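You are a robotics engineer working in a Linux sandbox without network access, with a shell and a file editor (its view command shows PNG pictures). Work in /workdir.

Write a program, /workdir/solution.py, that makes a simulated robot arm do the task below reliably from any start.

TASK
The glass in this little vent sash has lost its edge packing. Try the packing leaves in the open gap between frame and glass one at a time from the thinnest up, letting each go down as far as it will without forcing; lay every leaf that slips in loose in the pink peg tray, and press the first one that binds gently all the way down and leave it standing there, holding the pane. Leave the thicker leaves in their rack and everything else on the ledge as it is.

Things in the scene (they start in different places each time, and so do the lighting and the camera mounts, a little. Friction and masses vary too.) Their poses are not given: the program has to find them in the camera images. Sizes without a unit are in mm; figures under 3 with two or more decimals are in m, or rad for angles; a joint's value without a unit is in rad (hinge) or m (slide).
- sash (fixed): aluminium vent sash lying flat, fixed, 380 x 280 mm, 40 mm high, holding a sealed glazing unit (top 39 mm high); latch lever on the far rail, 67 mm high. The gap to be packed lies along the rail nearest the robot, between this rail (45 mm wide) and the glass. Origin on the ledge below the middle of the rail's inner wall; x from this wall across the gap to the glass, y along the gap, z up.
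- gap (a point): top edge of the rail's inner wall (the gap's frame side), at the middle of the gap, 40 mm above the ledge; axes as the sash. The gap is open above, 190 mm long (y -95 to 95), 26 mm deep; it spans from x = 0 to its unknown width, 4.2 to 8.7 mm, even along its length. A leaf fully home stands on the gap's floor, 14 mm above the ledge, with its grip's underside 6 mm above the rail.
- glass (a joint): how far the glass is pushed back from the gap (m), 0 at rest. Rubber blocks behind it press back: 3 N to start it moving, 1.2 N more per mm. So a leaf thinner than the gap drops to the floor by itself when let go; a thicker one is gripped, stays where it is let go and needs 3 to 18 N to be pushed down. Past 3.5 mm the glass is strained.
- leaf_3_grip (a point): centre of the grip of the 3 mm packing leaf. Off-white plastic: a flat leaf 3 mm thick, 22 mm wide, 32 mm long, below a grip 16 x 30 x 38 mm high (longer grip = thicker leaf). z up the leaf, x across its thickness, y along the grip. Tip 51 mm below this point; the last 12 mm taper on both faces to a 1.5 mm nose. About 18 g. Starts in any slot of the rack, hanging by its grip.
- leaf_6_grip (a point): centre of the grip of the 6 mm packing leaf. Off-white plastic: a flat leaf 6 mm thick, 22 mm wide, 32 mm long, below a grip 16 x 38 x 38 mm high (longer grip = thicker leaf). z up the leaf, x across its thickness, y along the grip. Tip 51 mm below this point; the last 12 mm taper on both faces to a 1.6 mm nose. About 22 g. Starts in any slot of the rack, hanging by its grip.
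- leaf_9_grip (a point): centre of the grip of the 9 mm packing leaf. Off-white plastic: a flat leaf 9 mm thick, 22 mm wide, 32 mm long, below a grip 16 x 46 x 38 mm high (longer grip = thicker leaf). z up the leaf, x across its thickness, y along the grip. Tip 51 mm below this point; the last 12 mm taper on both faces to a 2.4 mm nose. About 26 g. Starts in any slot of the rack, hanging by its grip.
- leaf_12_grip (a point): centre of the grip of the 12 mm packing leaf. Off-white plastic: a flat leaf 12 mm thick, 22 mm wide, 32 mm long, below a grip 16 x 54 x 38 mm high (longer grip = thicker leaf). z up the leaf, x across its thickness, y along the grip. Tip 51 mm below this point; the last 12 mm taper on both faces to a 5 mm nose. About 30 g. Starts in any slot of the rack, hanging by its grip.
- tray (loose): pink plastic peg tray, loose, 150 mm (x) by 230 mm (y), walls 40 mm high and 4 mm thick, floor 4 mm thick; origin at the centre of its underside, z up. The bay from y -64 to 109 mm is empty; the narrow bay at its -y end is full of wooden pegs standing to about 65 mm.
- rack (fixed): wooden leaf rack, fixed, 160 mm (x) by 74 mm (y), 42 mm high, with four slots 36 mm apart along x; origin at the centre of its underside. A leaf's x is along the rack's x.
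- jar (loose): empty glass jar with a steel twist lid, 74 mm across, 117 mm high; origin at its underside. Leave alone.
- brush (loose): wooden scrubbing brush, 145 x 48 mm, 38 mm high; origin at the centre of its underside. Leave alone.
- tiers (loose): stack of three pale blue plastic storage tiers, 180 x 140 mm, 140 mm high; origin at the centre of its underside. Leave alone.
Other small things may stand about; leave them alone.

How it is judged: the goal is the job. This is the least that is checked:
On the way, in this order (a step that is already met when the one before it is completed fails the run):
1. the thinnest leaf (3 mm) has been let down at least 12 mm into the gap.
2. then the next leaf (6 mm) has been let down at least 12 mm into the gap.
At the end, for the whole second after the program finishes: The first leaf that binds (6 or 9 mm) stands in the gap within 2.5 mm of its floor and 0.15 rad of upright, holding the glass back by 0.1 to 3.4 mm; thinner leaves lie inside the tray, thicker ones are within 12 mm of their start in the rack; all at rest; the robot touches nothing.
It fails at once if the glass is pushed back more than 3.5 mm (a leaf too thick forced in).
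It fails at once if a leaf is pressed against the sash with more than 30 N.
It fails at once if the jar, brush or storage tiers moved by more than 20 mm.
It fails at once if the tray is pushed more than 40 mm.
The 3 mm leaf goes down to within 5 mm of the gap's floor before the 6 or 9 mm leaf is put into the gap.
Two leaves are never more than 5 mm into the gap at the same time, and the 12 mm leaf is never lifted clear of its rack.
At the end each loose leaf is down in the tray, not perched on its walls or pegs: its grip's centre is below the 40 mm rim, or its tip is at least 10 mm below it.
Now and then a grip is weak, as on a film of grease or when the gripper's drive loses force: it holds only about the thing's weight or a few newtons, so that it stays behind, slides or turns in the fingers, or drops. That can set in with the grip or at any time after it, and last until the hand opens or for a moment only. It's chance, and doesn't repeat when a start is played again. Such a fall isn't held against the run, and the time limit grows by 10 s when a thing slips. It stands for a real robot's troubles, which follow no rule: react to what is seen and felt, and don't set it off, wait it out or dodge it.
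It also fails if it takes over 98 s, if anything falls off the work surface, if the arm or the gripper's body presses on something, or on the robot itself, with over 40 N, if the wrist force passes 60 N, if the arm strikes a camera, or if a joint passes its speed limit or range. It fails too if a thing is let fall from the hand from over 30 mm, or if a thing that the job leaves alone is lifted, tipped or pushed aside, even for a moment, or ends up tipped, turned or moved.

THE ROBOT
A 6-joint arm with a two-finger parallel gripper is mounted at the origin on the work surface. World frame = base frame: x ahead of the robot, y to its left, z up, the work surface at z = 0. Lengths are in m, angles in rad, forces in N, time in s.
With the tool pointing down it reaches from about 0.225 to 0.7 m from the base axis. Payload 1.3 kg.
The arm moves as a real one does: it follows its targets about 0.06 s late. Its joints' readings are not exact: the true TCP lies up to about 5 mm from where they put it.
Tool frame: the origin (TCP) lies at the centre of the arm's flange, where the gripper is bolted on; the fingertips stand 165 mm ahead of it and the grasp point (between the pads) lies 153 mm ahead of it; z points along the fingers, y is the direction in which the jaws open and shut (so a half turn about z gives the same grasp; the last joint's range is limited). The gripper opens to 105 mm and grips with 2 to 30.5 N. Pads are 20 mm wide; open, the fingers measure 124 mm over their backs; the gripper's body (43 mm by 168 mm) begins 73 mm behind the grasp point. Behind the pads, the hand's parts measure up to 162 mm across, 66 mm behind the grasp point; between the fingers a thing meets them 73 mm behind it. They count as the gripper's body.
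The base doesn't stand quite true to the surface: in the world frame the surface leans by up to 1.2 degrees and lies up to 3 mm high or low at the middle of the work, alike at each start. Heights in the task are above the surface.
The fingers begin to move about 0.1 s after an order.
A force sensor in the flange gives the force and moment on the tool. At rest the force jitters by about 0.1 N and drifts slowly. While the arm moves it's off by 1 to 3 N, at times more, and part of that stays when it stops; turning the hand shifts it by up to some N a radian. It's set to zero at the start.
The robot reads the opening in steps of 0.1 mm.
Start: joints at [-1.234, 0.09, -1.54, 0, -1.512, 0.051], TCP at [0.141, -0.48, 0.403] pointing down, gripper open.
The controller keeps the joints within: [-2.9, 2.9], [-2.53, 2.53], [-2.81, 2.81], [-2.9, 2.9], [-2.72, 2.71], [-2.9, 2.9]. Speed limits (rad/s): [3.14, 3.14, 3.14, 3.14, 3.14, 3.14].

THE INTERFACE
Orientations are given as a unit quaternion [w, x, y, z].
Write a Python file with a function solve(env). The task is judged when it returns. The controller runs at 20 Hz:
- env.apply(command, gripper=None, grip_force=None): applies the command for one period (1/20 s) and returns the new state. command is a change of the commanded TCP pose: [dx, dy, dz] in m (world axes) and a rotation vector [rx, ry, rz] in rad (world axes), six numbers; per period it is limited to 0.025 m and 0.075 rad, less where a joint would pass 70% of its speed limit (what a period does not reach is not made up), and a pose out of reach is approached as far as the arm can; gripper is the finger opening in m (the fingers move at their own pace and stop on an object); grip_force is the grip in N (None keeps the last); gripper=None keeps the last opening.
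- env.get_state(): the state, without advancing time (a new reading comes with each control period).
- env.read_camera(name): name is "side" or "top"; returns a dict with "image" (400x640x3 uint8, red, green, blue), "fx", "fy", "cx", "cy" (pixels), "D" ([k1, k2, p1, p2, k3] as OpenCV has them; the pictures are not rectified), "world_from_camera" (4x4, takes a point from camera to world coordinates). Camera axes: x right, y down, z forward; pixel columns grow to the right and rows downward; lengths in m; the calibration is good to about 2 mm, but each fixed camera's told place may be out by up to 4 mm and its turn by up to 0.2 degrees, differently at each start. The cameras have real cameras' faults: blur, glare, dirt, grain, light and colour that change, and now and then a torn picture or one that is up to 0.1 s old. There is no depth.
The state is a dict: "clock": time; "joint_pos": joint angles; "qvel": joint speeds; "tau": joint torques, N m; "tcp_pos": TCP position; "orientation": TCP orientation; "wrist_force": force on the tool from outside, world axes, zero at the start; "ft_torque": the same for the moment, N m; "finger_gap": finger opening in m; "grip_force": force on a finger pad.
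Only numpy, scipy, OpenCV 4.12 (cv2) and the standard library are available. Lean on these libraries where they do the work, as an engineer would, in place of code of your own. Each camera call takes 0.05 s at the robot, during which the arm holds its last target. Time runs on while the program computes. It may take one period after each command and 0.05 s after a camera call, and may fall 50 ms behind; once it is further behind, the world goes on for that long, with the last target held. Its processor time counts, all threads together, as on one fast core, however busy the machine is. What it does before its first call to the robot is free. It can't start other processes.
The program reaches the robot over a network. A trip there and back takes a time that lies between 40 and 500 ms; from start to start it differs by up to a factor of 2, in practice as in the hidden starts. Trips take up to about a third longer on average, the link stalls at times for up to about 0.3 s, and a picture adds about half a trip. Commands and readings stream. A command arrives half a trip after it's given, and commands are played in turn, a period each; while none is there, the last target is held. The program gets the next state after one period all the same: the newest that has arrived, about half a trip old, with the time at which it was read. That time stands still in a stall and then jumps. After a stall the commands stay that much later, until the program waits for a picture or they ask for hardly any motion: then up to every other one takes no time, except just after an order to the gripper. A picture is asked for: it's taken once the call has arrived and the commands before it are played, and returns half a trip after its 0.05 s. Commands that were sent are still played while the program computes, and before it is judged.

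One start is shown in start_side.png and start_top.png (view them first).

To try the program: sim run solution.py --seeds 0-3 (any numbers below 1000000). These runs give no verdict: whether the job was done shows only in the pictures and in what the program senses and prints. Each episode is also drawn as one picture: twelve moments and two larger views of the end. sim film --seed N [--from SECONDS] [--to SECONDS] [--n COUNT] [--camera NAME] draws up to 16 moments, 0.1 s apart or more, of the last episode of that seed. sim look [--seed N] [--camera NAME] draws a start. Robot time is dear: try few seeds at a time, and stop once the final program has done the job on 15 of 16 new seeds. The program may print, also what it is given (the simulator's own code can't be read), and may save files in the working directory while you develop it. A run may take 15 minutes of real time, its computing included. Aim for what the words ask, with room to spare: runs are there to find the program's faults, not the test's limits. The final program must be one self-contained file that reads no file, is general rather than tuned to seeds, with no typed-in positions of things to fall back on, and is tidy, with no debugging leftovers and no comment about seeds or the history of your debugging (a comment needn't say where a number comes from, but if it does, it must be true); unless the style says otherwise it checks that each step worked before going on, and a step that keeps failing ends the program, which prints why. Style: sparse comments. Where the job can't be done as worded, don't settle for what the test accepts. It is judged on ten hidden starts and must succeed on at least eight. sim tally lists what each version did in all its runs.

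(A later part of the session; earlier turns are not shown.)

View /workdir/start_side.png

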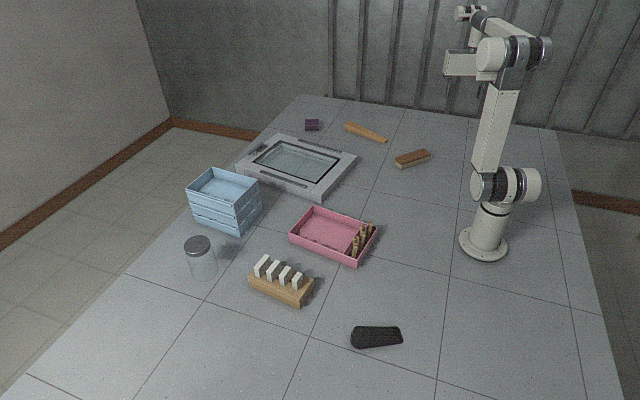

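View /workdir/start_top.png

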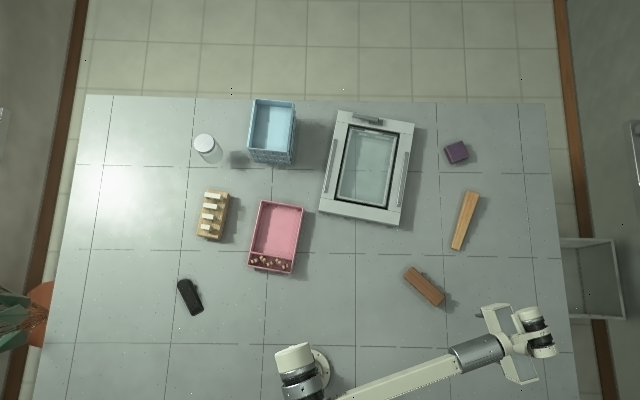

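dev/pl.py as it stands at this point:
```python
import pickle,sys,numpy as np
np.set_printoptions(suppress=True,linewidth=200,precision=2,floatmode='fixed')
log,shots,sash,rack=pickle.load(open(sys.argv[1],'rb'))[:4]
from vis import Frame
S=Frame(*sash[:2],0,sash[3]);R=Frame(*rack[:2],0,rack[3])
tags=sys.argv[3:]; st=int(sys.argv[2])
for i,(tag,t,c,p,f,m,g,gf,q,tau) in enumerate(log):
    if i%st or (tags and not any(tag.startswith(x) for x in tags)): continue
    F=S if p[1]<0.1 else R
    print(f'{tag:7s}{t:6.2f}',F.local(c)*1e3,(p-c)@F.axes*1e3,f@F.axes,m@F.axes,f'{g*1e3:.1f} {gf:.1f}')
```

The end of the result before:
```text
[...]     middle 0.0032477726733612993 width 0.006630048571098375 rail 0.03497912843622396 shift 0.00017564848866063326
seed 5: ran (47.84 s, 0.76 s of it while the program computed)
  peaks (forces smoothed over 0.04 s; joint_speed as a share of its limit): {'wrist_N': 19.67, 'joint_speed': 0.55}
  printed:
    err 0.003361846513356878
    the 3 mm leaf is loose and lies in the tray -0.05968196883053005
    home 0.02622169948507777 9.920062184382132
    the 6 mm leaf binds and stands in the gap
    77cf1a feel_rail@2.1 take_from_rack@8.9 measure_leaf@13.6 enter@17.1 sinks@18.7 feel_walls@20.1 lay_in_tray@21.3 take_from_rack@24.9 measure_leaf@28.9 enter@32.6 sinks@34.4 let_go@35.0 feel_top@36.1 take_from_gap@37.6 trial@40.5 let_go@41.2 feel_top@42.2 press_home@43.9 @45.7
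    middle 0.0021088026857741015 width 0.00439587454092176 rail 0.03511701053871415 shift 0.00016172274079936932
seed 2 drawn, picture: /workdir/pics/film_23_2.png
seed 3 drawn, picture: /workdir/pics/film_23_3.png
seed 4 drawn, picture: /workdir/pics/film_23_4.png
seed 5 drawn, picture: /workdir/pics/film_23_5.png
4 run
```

```bash
cd /workdir/dev; cat > pk.py <<'E'
import pickle,sys,numpy as np,itertools
for h in sys.argv[1:]:
    log=pickle.load(open(f'data/run_{h}.pkl','rb'))[0]
    print(h,' '.join(f"{k[:9]}:{max(np.linalg.norm(l[4]) for l in g):.0f}" for k,g in itertools.groupby(log,key=lambda l:l[0])))
    weak=[(round(l[1],1),round(l[7],1)) for l in log if 0.0155<l[6]<0.0165 and l[7]<19.9 and l[0] in('measure_leaf','enter','sinks','lay_in_tray','trial')]
    print('   weak',weak[::max(1,len(weak)//8)])
E
python3 pk.py a1bd31 3a919f 35b051 77cf1a; python3 pl.py data/run_3a919f.pkl 1 feel_rail | tail -95 | cut -c10-;  python3 pl.py data/run_77cf1a.pkl 2 enter sinks let_go feel_top take_from_gap trial | tail -100
```

```text
a1bd31 feel_rail:24 take_from:3 measure_l:15 enter:16 sinks:8 feel_wall:8 lay_in_tr:8 take_from:3 measure_l:16 enter:19 sinks:11 lay_in_tr:12 take_from:4 measure_l:12 enter:14 sinks:6 trial:8 let_go:7 feel_top:7 press_hom:16 :17
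   weak []
3a919f feel_rail:25 take_from:20 measure_l:15 enter:20 sinks:9 feel_wall:13 lay_in_tr:10 take_from:3 measure_l:16 enter:20 sinks:6 trial:6 let_go:6 feel_top:6 press_hom:13 :14
   weak [(25.8, 0.0)]
35b051 feel_rail:22 take_from:6 measure_l:14 enter:13 sinks:11 feel_wall:13 lay_in_tr:9 take_from:5 measure_l:10 enter:11 sinks:11 lay_in_tr:14 take_from:4 measure_l:14 enter:13 sinks:6 trial:10 let_go:5 feel_top:6 press_hom:13 :14
   weak []
77cf1a feel_rail:21 take_from:13 measure_l:10 enter:12 sinks:10 feel_wall:13 lay_in_tr:9 take_from:6 measure_l:4 enter:3 sinks:4 let_go:5 feel_top:6 take_from:6 trial:6 let_go:4 feel_top:6 press_hom:13 :13
   weak [(15.6, 6.3), (15.6, 1.8), (15.7, 1.5), (40.5, 19.8), (40.5, 19.8), (40.6, 19.8), (40.6, 19.8), (40.7, 19.8), (40.7, 19.8), (40.7, 19.9)]
  3.74 [-22.50   0.00  70.19] [ 1.64 -0.86 30.60] [ 1.24 -0.01  1.80] [ 0.01 -0.05  0.01] 0.4 0.0
  3.82 [-22.50   0.00  66.37] [ 2.28 -1.11 20.78] [ 1.89 -0.18  0.42] [-0.02 -0.01 -0.01] 0.4 0.0
  3.87 [-22.50   0.00  66.00] [ 1.62 -0.81 12.19] [-0.01 -0.02 -1.02] [-0.01 -0.01  0.01] 0.4 0.0
  3.92 [-22.50   0.00  66.00] [ 0.63 -0.37  4.85] [ 1.03  0.03 -0.45] [-0.01  0.01  0.00] 0.4 0.0
  3.98 [-22.50   0.00  66.00] [ 0.15 -0.17  2.37] [-0.04 -0.34 -0.42] [0.00 0.01 0.01] 0.4 0.0
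  4.01 [-22.50   0.00  66.00] [ 0.29 -0.30  2.20] [ 0.42 -0.58 -0.02] [0.00 0.00 0.00] 0.4 0.0
  4.07 [-22.50   0.00  66.00] [ 0.34 -0.36  2.18] [ 0.19 -0.26 -0.28] [-0.01  0.01  0.02] 0.4 0.0
  4.12 [-22.50   0.00  66.00] [ 0.38 -0.37  2.24] [ 0.04 -0.28  0.06] [-0.00  0.01 -0.00] 0.4 0.0
  4.17 [-22.50   0.00  66.00] [ 0.37 -0.36  2.21] [ 0.08 -0.18  0.12] [-0.00  0.01 -0.01] 0.4 0.0
  4.21 [-22.50   0.00  66.00] [ 0.37 -0.36  2.20] [-0.06 -0.17 -0.07] [0.00 0.01 0.00] 0.4 0.0
  4.27 [-22.50   0.00  66.00] [ 0.28 -0.37  2.01] [ 0.57  0.06 -0.18] [0.02 0.01 0.00] 0.4 0.0
  4.32 [-22.50   0.00  66.00] [ 0.24 -0.36  1.83] [ 0.16 -0.41 -0.11] [-0.00 -0.00  0.00] 0.4 0.0
  4.37 [-22.26  -0.36  67.83] [-0.05  0.03 -0.19] [-0.30 -0.33  0.12] [ 0.01  0.00 -0.01] 0.4 0.0
  4.41 [-22.26  -0.36  66.73] [-0.09  0.05  0.80] [-0.46 -0.12 -0.11] [-0.01  0.01 -0.00] 0.4 0.0
  4.47 [-22.26  -0.36  65.63] [-0.12  0.06  1.76] [-0.48 -0.11  0.14] [-0.01  0.01 -0.00] 0.4 0.0
  4.52 [-22.26  -0.36  64.53] [-0.26  0.01  2.37] [-0.46  0.07  0.17] [-0.00 -0.02 -0.03] 0.4 0.0
  4.57 [-22.26  -0.36  63.43] [-0.52  0.01  2.16] [-0.29  0.09  0.03] [-0.00  0.00  0.00] 0.4 0.0
  4.61 [-22.26  -0.36  62.33] [-0.31 -0.06  2.37] [ 0.16 -0.14  0.18] [-0.00 -0.01  0.00] 0.4 0.0
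  4.67 [-22.26  -0.36  61.23] [ 0.07 -0.21  2.45] [ 0.01  0.11 -0.12] [ 0.01 -0.01 -0.02] 0.4 0.0
  4.72 [-22.26  -0.36  60.13] [ 0.41 -0.36  2.76] [-0.41  0.25 -0.16] [-0.00 -0.02  0.00] 0.4 0.0
  4.77 [-22.26  -0.36  59.03] [ 0.76 -0.54  3.11] [-0.61  0.07 -0.20] [-0.01  0.01 -0.01] 0.4 0.0
  4.82 [-22.26  -0.36  57.93] [ 0.91 -0.64  3.26] [-0.44  0.50  0.18] [ 0.02  0.01 -0.02] 0.4 0.0
  4.85 [-22.26  -0.36  56.83] [ 0.86 -0.65  3.60] [-0.35  0.44 -0.35] [ 0.01 -0.02 -0.02] 0.4 0.0
  4.89 [-22.26  -0.36  55.73] [ 0.69 -0.61  3.64] [-0.03  0.53 -0.20] [-0.01  0.01  0.00] 0.4 0.0
  4.97 [-22.26  -0.36  54.63] [ 0.38 -0.50  2.79] [-0.42 -0.13 -0.52] [-0.00 -0.01  0.00] 0.4 0.0
  5.02 [-22.26  -0.36  53.53] [ 0.22 -0.46  2.65] [ 0.15 -0.36 -0.44] [ 0.01  0.00 -0.01] 0.4 0.0
  5.08 [-22.26  -0.36  52.43] [ 0.08 -0.41  2.33] [ 1.12 -0.91 -0.12] [-0.00 -0.02 -0.00] 0.4 0.0
  5.12 [-22.26  -0.36  51.33] [ 0.01 -0.40  2.45] [ 0.61 -0.61  0.03] [-0.01 -0.01 -0.01] 0.4 0.0
  5.17 [-22.26  -0.36  50.23] [-0.05 -0.36  2.22] [ 0.00 -0.55 -0.60] [ 0.00 -0.02  0.01] 0.4 0.0
  5.22 [-22.26  -0.36  49.13] [-0.08 -0.36  2.38] [-0.27 -0.37 -0.49] [-0.00 -0.02 -0.01] 0.4 0.0
  5.26 [-22.26  -0.36  48.03] [-0.11 -0.34  2.54] [ 0.27 -0.42 -0.13] [-0.02 -0.01 -0.00] 0.4 0.0
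  5.31 [-22.26  -0.36  46.93] [-0.13 -0.33  2.51] [ 0.33 -0.31 -0.20] [ 0.01 -0.01  0.01] 0.4 0.0
  5.36 [-22.26  -0.36  45.83] [-0.16 -0.33  2.50] [ 0.23 -0.29  0.04] [ 0.01  0.00 -0.00] 0.4 0.0
  5.41 [-22.26  -0.36  44.73] [-0.16 -0.32  2.49] [ 0.15 -0.49 -0.09] [-0.00 -0.01  0.01] 0.4 0.0
  5.46 [-22.26  -0.36  43.63] [-0.13 -0.32  3.15] [-3.53  1.54  9.36] [ 0.42  0.65 -0.00] 0.4 4.6
  5.52 [-22.26  -0.36  42.53] [-0.11 -0.34  4.22] [-5.60  3.23 12.68] [0.60 1.03 0.01] 0.4 6.3
  5.58 [-22.26  -0.36  42.53] [-0.09 -0.35  4.19] [-8.58  4.32 17.79] [0.90 1.57 0.01] 0.4 8.9
  5.61 [-22.38  -0.68  46.78] [ 0.05 -0.03 -0.08] [-10.14   5.31  20.81] [ 1.06  1.88 -0.01] 0.4 10.4
  5.65 [-22.38  -0.68  48.81] [ 0.06 -0.03 -2.13] [-10.78   5.76  22.03] [1.14 2.04 0.00] 0.4 11.1
  5.70 [-22.38  -0.68  53.53] [ 0.05 -0.03 -6.85] [-9.94  5.63 20.95] [ 1.08  1.82 -0.01] 0.4 10.6
  5.77 [-23.68  -0.66  57.74] [  1.27  -0.02 -10.93] [-0.91  1.50  7.21] [0.32 0.17 0.01] 0.4 3.5
  5.81 [-28.89  -0.59  58.78] [  5.68   0.19 -11.83] [ 0.75 -0.72 -0.04] [-0.04 -0.05 -0.00] 0.4 0.0
  5.87 [-37.17  -0.47  58.78] [11.81  0.64 -9.41] [ 0.34  0.44 -1.11] [ 0.01 -0.03  0.02] 0.4 0.0
  5.91 [-47.04  -0.32  58.78] [20.83 -0.01 -6.05] [-0.25 -0.02 -0.63] [-0.01 -0.08 -0.00] 0.4 0.0
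  5.96 [-56.71  -0.18  58.78] [26.38 -0.68 -3.13] [ 2.09 -0.66  0.30] [-0.02 -0.11  0.00] 0.4 0.0
  6.01 [-64.44  -0.07  58.78] [25.53 -0.64 -2.42] [-0.26 -0.31 -0.90] [-0.01 -0.05  0.01] 0.4 0.0
  6.07 [-68.83  -0.01  57.90] [17.81 -0.31 -1.85] [ 0.25 -1.27 -0.21] [ 0.00 -0.02  0.01] 0.4 0.0
  6.11 [-69.50  -0.00  54.21] [10.26 -0.01  1.60] [-0.06 -0.42  0.49] [0.01 0.02 0.01] 0.4 0.0
  6.15 [-69.50  -0.00  51.08] [3.77 0.15 4.60] [-0.88 -0.64 -0.37] [0.00 0.03 0.01] 0.4 0.0
  6.21 [-69.50  -0.00  50.78] [-0.68 -0.00  3.89] [-0.95 -1.11  0.57] [0.00 0.06 0.01] 0.4 0.0
  6.27 [-69.50  -0.00  50.78] [-0.81 -0.34  1.76] [-0.05  0.28 -0.18] [-0.01 -0.01 -0.01] 0.4 0.0
  6.32 [-69.50  -0.00  50.78] [-0.29 -0.60  0.83] [ 0.08  0.02 -0.43] [ 0.01 -0.01 -0.00] 0.4 0.0
  6.37 [-69.50  -0.00  50.78] [-0.12 -0.67  0.56] [-0.04 -0.15 -0.48] [0.00 0.00 0.00] 0.4 0.0
  6.42 [-69.50  -0.00  50.78] [-0.06 -0.70  0.53] [ 0.19 -0.10 -0.30] [ 0.00 -0.01  0.01] 0.4 0.0
  6.47 [-69.50  -0.00  50.78] [-0.08 -0.70  0.45] [0.10 0.07 0.36] [0.00 0.01 0.00] 0.4 0.0
  6.49 [-69.50  -0.00  48.53] [-0.10 -0.69  2.64] [ 0.11 -0.19  0.38] [-0.01 -0.00 -0.01] 0.4 0.0
  6.56 [-69.50  -0.00  46.28] [-0.17 -0.64  4.67] [-0.07 -0.06  0.57] [-0.02  0.00 -0.01] 0.4 0.0
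  6.62 [-69.50  -0.00  44.03] [ 0.42 -0.93  6.04] [0.09 0.66 0.94] [-0.02  0.01 -0.00] 0.4 0.0
  6.67 [-69.50  -0.00  41.78] [ 0.76 -1.09  6.76] [0.40 0.10 0.94] [-0.02 -0.01 -0.01] 0.4 0.0
  6.72 [-69.50  -0.00  39.53] [ 0.70 -1.07  6.56] [-0.11  0.17  0.21] [-0.01 -0.00  0.00] 0.4 0.0
  6.77 [-69.50  -0.00  37.28] [ 0.40 -0.92  6.10] [0.53 0.41 0.45] [-0.02 -0.01 -0.00] 0.4 0.0
  6.82 [-69.50  -0.00  35.03] [ 0.12 -0.79  5.72] [-0.23 -0.56  0.35] [-0.01  0.01 -0.01] 0.4 0.0
  6.87 [-69.50  -0.00  32.78] [-0.06 -0.70  5.47] [-0.00 -0.23 -0.17] [ 0.00  0.01 -0.01] 0.4 0.0
  6.92 [-69.50  -0.00  30.53] [-0.16 -0.66  5.35] [ 0.47 -0.36  0.25] [-0.00  0.00 -0.02] 0.4 0.0
  6.97 [-69.50  -0.00  28.28] [-0.22 -0.62  5.28] [0.04 0.29 0.18] [-0.00 -0.00 -0.01] 0.4 0.0
  7.02 [-69.50  -0.00  26.03] [-0.25 -0.61  5.24] [ 0.17 -0.72  0.75] [-0.02 -0.00  0.00] 0.4 0.0
  7.06 [-69.50  -0.00  26.03] [-0.27 -0.60  3.36] [ 0.40 -0.50  0.62] [-0.00  0.00 -0.00] 0.4 0.0
  7.10 [-69.50  -0.00  26.03] [-0.28 -0.60  1.48] [ 0.19 -0.25  0.15] [-0.00  0.00  0.01] 0.4 0.0
  7.17 [-69.50  -0.00  26.03] [-0.71 -0.39 -0.94] [-0.15 -0.38 -0.38] [-0.01  0.02 -0.02] 0.4 0.0
  7.22 [-69.50  -0.00  26.03] [-0.82 -0.35 -1.25] [ 0.23 -0.38 -0.20] [-0.00  0.01 -0.00] 0.4 0.0
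  7.27 [-69.50  -0.00  26.03] [-0.76 -0.37 -1.24] [ 0.28 -0.20  0.24] [-0.00 -0.01 -0.01] 0.4 0.0
  7.29 [-69.50  -0.00  26.03] [-0.76 -0.38 -1.23] [-0.46 -0.20 -0.04] [-0.00 -0.01  0.01] 0.4 0.0
  7.32 [-68.50  -0.00  26.03] [-1.72 -0.37 -1.22] [-0.21  0.11  0.13] [-0.00 -0.02  0.02] 0.4 0.0
  7.42 [-67.50  -0.00  26.03] [-2.66 -0.21 -1.23] [-0.36  0.21 -0.02] [ 0.01 -0.00  0.00] 0.4 0.0
  7.46 [-66.50  -0.00  26.03] [-3.58 -0.08 -1.24] [-0.65 -0.07  0.17] [-0.01  0.01 -0.01] 0.4 0.0
  7.53 [-65.50  -0.00  26.03] [-4.52  0.47 -1.89] [-0.11 -0.13 -0.25] [ 0.00 -0.01  0.00] 0.4 0.0
  7.58 [-64.50  -0.00  26.03] [-4.78  0.65 -2.16] [-0.23 -0.21 -0.06] [-0.01 -0.01 -0.00] 0.4 0.0
  7.62 [-63.50  -0.00  26.03] [-4.68  0.56 -2.05] [-0.55  0.05  0.02] [-0.00 -0.01  0.01] 0.4 0.0
  7.67 [-62.50  -0.00  26.03] [-3.92  0.33 -1.68] [-0.37  0.02  0.53] [-0.01 -0.02  0.00] 0.4 0.0
  7.72 [-61.50  -0.00  26.03] [-3.78  0.20 -1.41] [-0.76 -0.26  0.00] [0.01 0.01 0.00] 0.4 0.0
  7.77 [-60.50  -0.00  26.03] [-3.50  0.07 -1.17] [-0.66  0.01 -0.29] [ 0.00 -0.00  0.01] 0.4 0.0
  7.82 [-59.50  -0.00  26.03] [-3.30 -0.00 -0.98] [-0.59 -0.21  0.21] [ 0.01 -0.00  0.00] 0.4 0.0
  7.88 [-58.50  -0.00  26.03] [-3.02 -0.10 -0.87] [-0.54 -0.26  0.36] [-0.01 -0.01  0.00] 0.4 0.0
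  7.92 [-57.50  -0.00  26.03] [-3.11 -0.15 -0.78] [-0.83 -0.18  0.03] [ 0.00 -0.01  0.01] 0.4 0.0
  7.97 [-56.50  -0.00  26.03] [-3.06 -0.18 -0.74] [-0.43  0.19  0.06] [-0.01 -0.01  0.00] 0.4 0.0
  8.02 [-55.50  -0.00  26.03] [-3.01 -0.21 -0.68] [-0.93 -0.02  0.40] [-0.00  0.01 -0.00] 0.4 0.0
  8.07 [-54.50  -0.00  26.03] [-2.98 -0.24 -0.65] [-0.51  0.00  0.08] [-0.00  0.01 -0.00] 0.4 0.0
  8.11 [-53.50  -0.00  26.03] [-3.13 -0.24 -0.64] [-0.59 -0.29  0.44] [-0.01 -0.00  0.01] 0.4 0.0
  8.18 [-52.50  -0.00  26.03] [-2.78 -0.26 -0.60] [-0.51 -0.41 -0.59] [-0.01 -0.01  0.02] 0.4 0.0
  8.21 [-51.50  -0.00  26.03] [-3.11 -0.27 -0.59] [-1.16 -0.48 -0.74] [-0.01  0.06 -0.00] 0.4 0.5
  8.27 [-50.50  -0.00  26.03] [-4.05 -0.25 -0.67] [-6.13  0.41  4.61] [0.06 0.88 0.00] 0.4 2.9
  8.32 [-49.50  -0.00  26.03] [-5.01 -0.24 -0.67] [-9.97  0.68  7.60] [0.16 1.44 0.01] 0.4 4.7
  8.35 [-49.50  -0.00  26.03] [-4.99 -0.24 -0.67] [-11.54   1.32   9.39] [0.24 1.76 0.00] 0.4 5.7
  8.41 [-54.55  -0.25  25.36] [ 0.07  0.00 -0.02] [-15.03   1.58  12.60] [0.34 2.32 0.03] 0.4 7.5
  8.46 [-56.24  -0.25  25.36] [ 1.76  0.01 -0.03] [-17.49   2.59  14.65] [0.46 2.64 0.04] 0.4 8.6
enter   33.86 [ 2.11 -0.00 88.80] [-0.16 -0.38  1.59] [-0.41 -0.02  0.37] [ 0.02 -0.02  0.02] 15.9 20.0
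enter   33.94 [ 2.11 -0.00 87.00] [-0.20 -0.37  1.83] [-0.32 -0.22  0.73] [ 0.01 -0.01 -0.01] 15.9 20.0
enter   33.94 [ 2.11 -0.00 85.20] [-0.20 -0.37  3.63] [-0.32 -0.22  0.73] [ 0.01 -0.01 -0.01] 15.9 20.0
enter   34.17 [ 2.11 -0.00 85.20] [-0.32 -0.36  0.74] [-0.43  0.25  0.60] [ 0.02  0.00 -0.00] 15.9 20.0
enter   34.27 [ 2.11 -0.00 83.40] [-0.20 -0.40  1.33] [-0.26  0.53  0.06] [0.02 0.01 0.00] 15.9 20.0
sinks   34.37 [ 2.11 -0.00 81.60] [-0.17 -0.38  2.02] [-0.67  0.06 -0.07] [0.01 0.01 0.00] 15.9 20.0
sinks   34.47 [ 2.11 -0.00 80.00] [-0.23 -0.37  1.76] [-0.65 -0.21 -0.21] [ 0.00  0.02 -0.01] 15.9 20.0
sinks   34.57 [ 2.11 -0.00 78.40] [-0.31 -0.35  1.53] [-0.33  0.15  0.22] [ 0.01  0.00 -0.01] 15.9 20.0
sinks   34.67 [ 2.11 -0.00 76.80] [-0.26 -0.37  1.57] [-0.65  0.19  0.24] [0.01 0.02 0.01] 15.9 20.0
sinks   34.76 [ 2.11 -0.00 75.20] [-0.10 -0.35  1.86] [-0.22 -0.14  0.64] [ 0.01 -0.02  0.03] 15.9 20.0
sinks   34.87 [ 2.11 -0.00 73.60] [ 0.03 -0.39  2.41] [-2.06 -0.43  3.47] [-0.02  0.30  0.01] 15.9 20.0
sinks   34.97 [ 2.03 -0.00 72.80] [ 0.11 -0.38  1.70] [-2.55  0.10  3.22] [-0.02  0.34  0.03] 15.9 20.0
let_go  35.05 [ 2.13 -0.39 76.01] [ 0.13 -0.01 -2.78] [-2.06  0.09  4.45] [0.04 0.28 0.04] 15.9 20.0
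let_go  35.17 [ 2.13 -0.39 76.01] [-0.03  0.01 -2.99] [ 1.99 -0.50  1.81] [-0.10 -0.48  0.02] 15.9 20.0
let_go  35.26 [ 2.13 -0.39 76.01] [-1.51  0.28 -3.47] [-0.58 -0.56 -0.26] [ 0.01  0.08 -0.01] 19.6 0.0
let_go  35.36 [ 2.13 -0.39 76.01] [-1.53  0.29 -3.23] [-0.64  0.05  0.16] [-0.00  0.05 -0.00] 30.2 0.0
let_go  35.47 [ 2.13 -0.39 76.01] [-1.53  0.31 -3.19] [-0.28  0.47  0.60] [0.03 0.00 0.01] 31.7 0.0
let_go  35.57 [ 2.13 -0.31 84.05] [ -1.83   0.27 -11.32] [-0.88 -0.28  0.26] [0.02 0.01 0.00] 31.9 0.0
let_go  35.67 [  2.12  -0.14 101.89] [ -3.62   0.37 -24.36] [-1.30 -0.41 -0.97] [-0.01  0.04 -0.01] 31.9 0.0
let_go  35.77 [  2.11  -0.01 115.56] [ -2.35   0.05 -19.50] [-1.18  0.29 -0.31] [-0.01  0.05  0.01] 31.9 0.0
let_go  35.87 [  2.11  -0.00 117.12] [-0.30 -0.26 -4.13] [-0.46 -0.11  0.78] [-0.01  0.06  0.02] 31.9 0.0
let_go  35.97 [  2.11  -0.00 117.12] [ 0.11 -0.31 -0.37] [-0.20  0.22 -0.37] [0.02 0.05 0.03] 31.9 0.0
feel_top 36.07 [  2.11  -0.00 117.12] [ 0.02 -0.30 -0.39] [-0.41  0.74 -0.65] [0.02 0.03 0.01] 31.9 0.0
feel_top 36.17 [  2.11  -0.00 117.12] [ 0.08 -0.31 -0.31] [-0.07  0.43 -0.40] [0.01 0.02 0.02] 31.9 0.0
feel_top 36.27 [  2.11  -0.00 117.12] [ 0.05 -0.30 -0.34] [-0.19  0.62 -0.33] [0.03 0.02 0.02] 28.2 0.0
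feel_top 36.36 [  2.11  -0.00 117.12] [ 0.04 -0.32 -0.37] [-0.36  0.72 -0.23] [0.02 0.02 0.01] 10.9 0.0
feel_top 36.47 [  2.11  -0.00 117.12] [ 0.05 -0.30 -0.35] [-0.15  0.48 -0.10] [0.03 0.01 0.00] 1.1 0.0
feel_top 36.57 [  2.11  -0.00 116.22] [ 0.05 -0.32  0.55] [-0.04  0.05 -0.11] [-0.01  0.00 -0.01] 0.4 0.0
feel_top 36.67 [  2.11  -0.00 114.42] [ 0.06 -0.30  2.34] [-0.09 -0.15 -0.14] [ 0.00  0.01 -0.00] 0.4 0.0
feel_top 36.77 [  2.11  -0.00 112.62] [ 0.59 -0.38  3.56] [-0.33 -0.60 -0.17] [-0.01  0.02 -0.00] 0.4 0.0
feel_top 36.87 [  2.11  -0.00 110.82] [ 0.55 -0.37  4.10] [-0.72 -0.42  0.31] [-0.04  0.05 -0.01] 0.4 0.0
feel_top 36.96 [  2.11  -0.00 109.02] [ 0.43 -0.36  3.92] [-0.25 -0.63  0.07] [-0.04  0.01 -0.02] 0.4 0.0
feel_top 37.07 [  2.11  -0.00 107.22] [ 0.08 -0.31  2.65] [-0.32 -0.20  0.66] [ 0.02 -0.01 -0.01] 0.4 0.0
feel_top 37.17 [  2.11  -0.00 105.42] [-0.12 -0.28  1.89] [-0.36 -0.56  0.58] [-0.03  0.01 -0.00] 0.4 0.0
feel_top 37.19 [  2.11  -0.00 103.62] [-0.15 -0.27  3.11] [-0.36 -0.74  0.92] [-0.04  0.01 -0.01] 0.4 0.1
feel_top 37.19 [  2.11  -0.00 102.72] [-0.15 -0.27  4.01] [-0.36 -0.74  0.92] [-0.04  0.01 -0.01] 0.4 0.1
feel_top 37.47 [  2.11  -0.00 102.72] [ 1.00 -0.44  3.30] [-1.12 -0.26  6.27] [ 0.11  0.14 -0.01] 0.4 2.7
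feel_top 37.57 [  2.08  -0.00 102.72] [ 1.43 -0.50  3.01] [-0.24 -0.68  6.20] [ 0.07  0.10 -0.02] 0.4 2.9
take_from_gap 37.67 [  3.11  -0.44 106.02] [ 0.06  0.00 -1.77] [-1.23  0.22  5.04] [0.11 0.14 0.01] 0.4 2.5
take_from_gap 37.77 [  3.11  -0.44 111.96] [-0.97  0.14 -8.14] [-0.93 -0.33  3.41] [ 0.05  0.03 -0.02] 0.4 1.3
take_from_gap 37.87 [  2.11  -0.00 114.02] [ -1.44  -0.10 -10.04] [-0.21 -0.53  0.17] [-0.02 -0.03 -0.03] 4.1 0.0
take_from_gap 37.97 [  2.11  -0.00 114.02] [-2.23  0.02 -7.41] [ 0.27 -0.63  0.57] [-0.02 -0.02 -0.00] 23.3 0.0
take_from_gap 38.07 [  2.11  -0.00 114.02] [-2.02 -0.01 -5.39] [ 0.18 -0.27 -0.33] [ 0.00 -0.01 -0.01] 45.7 0.0
take_from_gap 38.17 [  2.11  -0.00 114.02] [-1.57 -0.09 -4.07] [-0.63 -0.19 -0.14] [0.00 0.02 0.01] 58.1 0.0
take_from_gap 38.27 [  2.11  -0.00 114.02] [-0.99 -0.16 -2.68] [-0.52 -0.98 -0.14] [-0.04  0.06 -0.00] 59.8 0.0
take_from_gap 38.35 [  2.11  -0.00 114.02] [-0.68 -0.21 -1.87] [-0.06 -0.73 -0.44] [-0.05  0.03 -0.00] 59.9 0.0
take_from_gap 38.46 [  2.11  -0.00 111.77] [-0.46 -0.24  0.98] [ 0.36 -0.04 -0.08] [-0.02 -0.01 -0.03] 60.0 0.0
take_from_gap 38.56 [  2.11  -0.00 107.27] [-0.06 -0.29  5.54] [-0.27 -0.81 -0.27] [ 0.00  0.00 -0.01] 60.0 0.0
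take_from_gap 38.67 [  2.11  -0.00 102.77] [ 2.34 -0.70  9.55] [-0.78  0.27  0.89] [0.04 0.01 0.01] 60.0 0.0
take_from_gap 38.77 [ 2.11 -0.00 98.27] [ 2.06 -0.65  9.11] [ 0.21 -0.13  0.91] [ 0.03 -0.03 -0.01] 60.0 0.0
take_from_gap 38.87 [ 2.11 -0.00 93.77] [ 0.97 -0.50  6.91] [-0.33  0.36  0.30] [ 0.02 -0.04 -0.01] 60.0 0.0
take_from_gap 38.97 [ 2.11 -0.00 89.27] [ 0.33 -0.40  5.42] [-0.02  0.91  0.54] [ 0.05 -0.02  0.01] 60.0 0.0
take_from_gap 39.06 [ 2.11 -0.00 84.77] [ 0.07 -0.38  5.07] [0.39 0.36 0.87] [ 0.04 -0.08 -0.01] 60.0 0.0
take_from_gap 39.17 [ 2.11 -0.00 80.27] [-0.12 -0.49  4.27] [-0.29  0.04  1.13] [ 0.04 -0.05  0.01] 60.0 0.0
take_from_gap 39.26 [ 2.11 -0.00 79.02] [-0.24 -0.49  1.23] [0.88 0.16 1.22] [ 0.03 -0.05 -0.00] 60.0 0.0
take_from_gap 39.37 [ 2.11 -0.00 79.02] [-0.67 -0.43 -1.31] [-0.26  0.63  0.91] [ 0.04 -0.01  0.02] 60.0 0.0
take_from_gap 39.47 [ 2.11 -0.00 79.02] [-0.56 -0.44 -1.26] [-0.19  0.34  0.18] [ 0.02 -0.00  0.01] 60.0 0.0
take_from_gap 39.57 [ 2.11 -0.00 79.02] [-0.57 -0.45 -1.26] [-0.06  0.12  0.31] [0.02 0.01 0.01] 60.0 0.0
take_from_gap 39.67 [ 2.11 -0.00 79.02] [-0.59 -0.44 -1.29] [-0.48  0.48 -0.18] [ 0.01  0.00 -0.00] 56.3 0.0
take_from_gap 39.77 [ 2.11 -0.00 79.02] [-0.58 -0.44 -1.27] [-0.51  0.07 -0.15] [ 0.02  0.01 -0.01] 37.1 0.0
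take_from_gap 39.87 [ 2.11 -0.00 79.02] [-0.26 -0.48 -1.20] [ 5.22 -0.08 -3.39] [-0.03 -0.83 -0.01] 16.0 20.1
take_from_gap 39.95 [ 2.37 -0.00 79.02] [-0.45 -0.47 -1.24] [ 1.28  0.01 -1.11] [-0.02 -0.37  0.01] 16.0 19.8
take_from_gap 40.06 [ 2.56 -0.00 79.02] [-0.65 -0.48 -1.25] [ 1.32  0.05 -0.87] [-0.02 -0.36  0.00] 16.0 19.8
take_from_gap 40.17 [ 2.76 -0.00 79.02] [-0.85 -0.46 -1.25] [ 1.42 -0.00 -0.77] [ 0.00 -0.36  0.01] 16.0 19.8
take_from_gap 40.27 [ 2.96 -0.00 79.02] [-1.06 -0.47 -1.23] [ 1.73 -0.36 -1.46] [-0.02 -0.44  0.00] 16.0 19.8
take_from_gap 40.37 [ 3.19 -0.00 79.02] [-1.23 -0.48 -1.26] [ 1.04  0.18 -0.56] [-0.00 -0.33  0.00] 16.0 19.8
trial   40.47 [ 3.40 -0.00 79.02] [-1.34 -0.49 -1.26] [ 0.33 -0.05 -0.14] [ 0.02 -0.16  0.00] 16.0 19.8
trial   40.56 [ 3.50 -0.00 78.22] [-1.34 -0.51 -0.47] [-0.48  0.50  0.15] [0.06 0.03 0.02] 16.0 19.8
trial   40.67 [ 3.51 -0.00 77.42] [-1.15 -0.54  0.24] [-1.26  0.84  2.50] [ 0.15  0.28 -0.00] 15.9 19.8
trial   40.74 [ 3.38 -0.00 76.62] [-0.89 -0.55  0.95] [-2.25  0.79  3.46] [0.19 0.41 0.01] 15.9 19.9
trial   40.87 [ 3.15 -0.00 75.82] [-0.46 -0.70  0.84] [-3.61  0.04  2.91] [0.03 0.82 0.02] 15.9 19.9
trial   40.96 [ 2.69 -0.00 75.02] [ 0.22 -0.74  1.06] [-5.28 -0.23  2.74] [0.04 1.08 0.03] 15.9 20.0
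trial   41.04 [ 2.13 -0.00 74.22] [ 0.84 -0.76  1.16] [-4.97 -0.21  2.33] [-0.02  1.03  0.03] 15.9 20.0
let_go  41.16 [ 1.57  0.00 73.42] [ 1.07 -0.70  0.57] [-2.84  0.32  3.02] [0.03 0.70 0.02] 15.9 20.0
let_go  41.24 [ 1.57  0.00 73.42] [ 0.99 -0.67 -0.20] [-2.05  0.11  2.92] [0.01 0.45 0.04] 15.9 20.0
let_go  41.35 [ 1.57  0.00 73.42] [ 1.18 -0.69 -0.63] [0.31 0.44 0.23] [ 0.03 -0.08 -0.01] 17.6 0.0
let_go  41.46 [ 1.57  0.00 73.42] [ 0.65 -0.62 -1.17] [0.37 0.16 0.31] [ 0.01 -0.02 -0.00] 29.9 0.0
let_go  41.57 [ 1.57  0.00 73.42] [ 0.36 -0.56 -1.44] [ 0.36 -0.05 -0.11] [ 0.01 -0.04 -0.01] 31.7 0.0
let_go  41.67 [ 1.67  0.00 81.50] [-0.14 -0.50 -9.61] [ 0.65 -0.17 -0.40] [-0.01 -0.04 -0.03] 31.9 0.0
let_go  41.77 [ 1.89  0.00 99.77] [ -3.93   0.00 -24.89] [ 0.30 -0.09 -2.10] [-0.00 -0.01 -0.03] 31.9 0.0
let_go  41.87 [  2.08  -0.00 114.71] [ -4.05  -0.02 -22.61] [ 0.04  0.72 -0.68] [-0.01  0.02 -0.01] 31.9 0.0
let_go  41.94 [  2.11  -0.00 117.12] [ -2.33  -0.26 -10.64] [0.17 0.32 0.34] [-0.01 -0.01 -0.00] 31.9 0.0
let_go  42.06 [  2.11  -0.00 117.12] [-0.59 -0.52 -1.43] [ 0.03  0.35 -0.50] [-0.02  0.01 -0.01] 31.9 0.0
feel_top 42.17 [  2.11  -0.00 117.12] [-0.88 -0.48 -1.55] [-0.55 -0.11 -0.81] [-0.03  0.04 -0.01] 31.9 0.0
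feel_top 42.27 [  2.11  -0.00 117.12] [-0.91 -0.46 -1.54] [ 0.06 -0.09 -1.02] [-0.01  0.02  0.01] 31.9 0.0
feel_top 42.37 [  2.11  -0.00 117.12] [-0.87 -0.47 -1.49] [-0.16 -0.22 -0.31] [-0.03  0.01 -0.00] 28.2 0.0
feel_top 42.47 [  2.11  -0.00 117.12] [-0.90 -0.47 -1.52] [-0.12 -0.15 -0.94] [-0.02  0.03 -0.02] 9.1 0.0
feel_top 42.57 [  2.11  -0.00 117.12] [-0.72 -0.43 -1.35] [-0.16 -0.19 -0.67] [-0.03  0.02  0.00] 1.1 0.0
feel_top 42.67 [  2.11  -0.00 116.22] [-0.49 -0.47 -0.19] [-0.12  0.06  0.07] [0.00 0.01 0.01] 0.4 0.0
feel_top 42.77 [  2.11  -0.00 114.42] [-0.46 -0.47  1.62] [-0.40  0.14 -0.05] [0.02 0.02 0.03] 0.4 0.0
feel_top 42.84 [  2.11  -0.00 112.62] [ 0.23 -0.57  3.44] [-0.33  0.56  0.09] [0.03 0.00 0.03] 0.4 0.0
feel_top 42.96 [  2.11  -0.00 110.82] [ 1.55 -0.75  5.23] [-0.15  0.61  0.13] [0.02 0.00 0.02] 0.4 0.0
feel_top 43.07 [  2.11  -0.00 109.02] [ 1.78 -0.79  5.59] [0.16 0.76 0.27] [ 0.04 -0.02  0.02] 0.4 0.0
feel_top 43.17 [  2.11  -0.00 107.22] [ 0.95 -0.67  4.00] [-0.07  0.06  0.33] [ 0.04 -0.03  0.03] 0.4 0.0
feel_top 43.26 [  2.11  -0.00 105.42] [ 0.36 -0.58  2.87] [0.23 0.34 0.92] [ 0.02 -0.06  0.01] 0.4 0.0
feel_top 43.37 [  2.11  -0.00 103.62] [ 0.02 -0.53  1.89] [0.29 0.40 0.70] [ 0.06 -0.04  0.03] 0.4 0.0
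feel_top 43.47 [  2.11  -0.00 101.82] [-0.12 -0.47  1.51] [0.33 0.83 0.84] [ 0.04 -0.06  0.02] 0.4 0.0
feel_top 43.57 [  2.11  -0.00 100.02] [-0.19 -0.46  1.32] [0.09 0.82 0.53] [ 0.06 -0.05  0.03] 0.4 0.0
feel_top 43.67 [ 2.11 -0.00 98.22] [-0.24 -0.46  1.22] [ 0.58 -0.29  0.62] [ 0.02 -0.02  0.02] 0.4 0.0
feel_top 43.77 [ 2.11 -0.00 96.42] [ 0.48 -0.55  2.52] [-0.30  0.94  5.05] [0.12 0.08 0.01] 0.4 2.2
```

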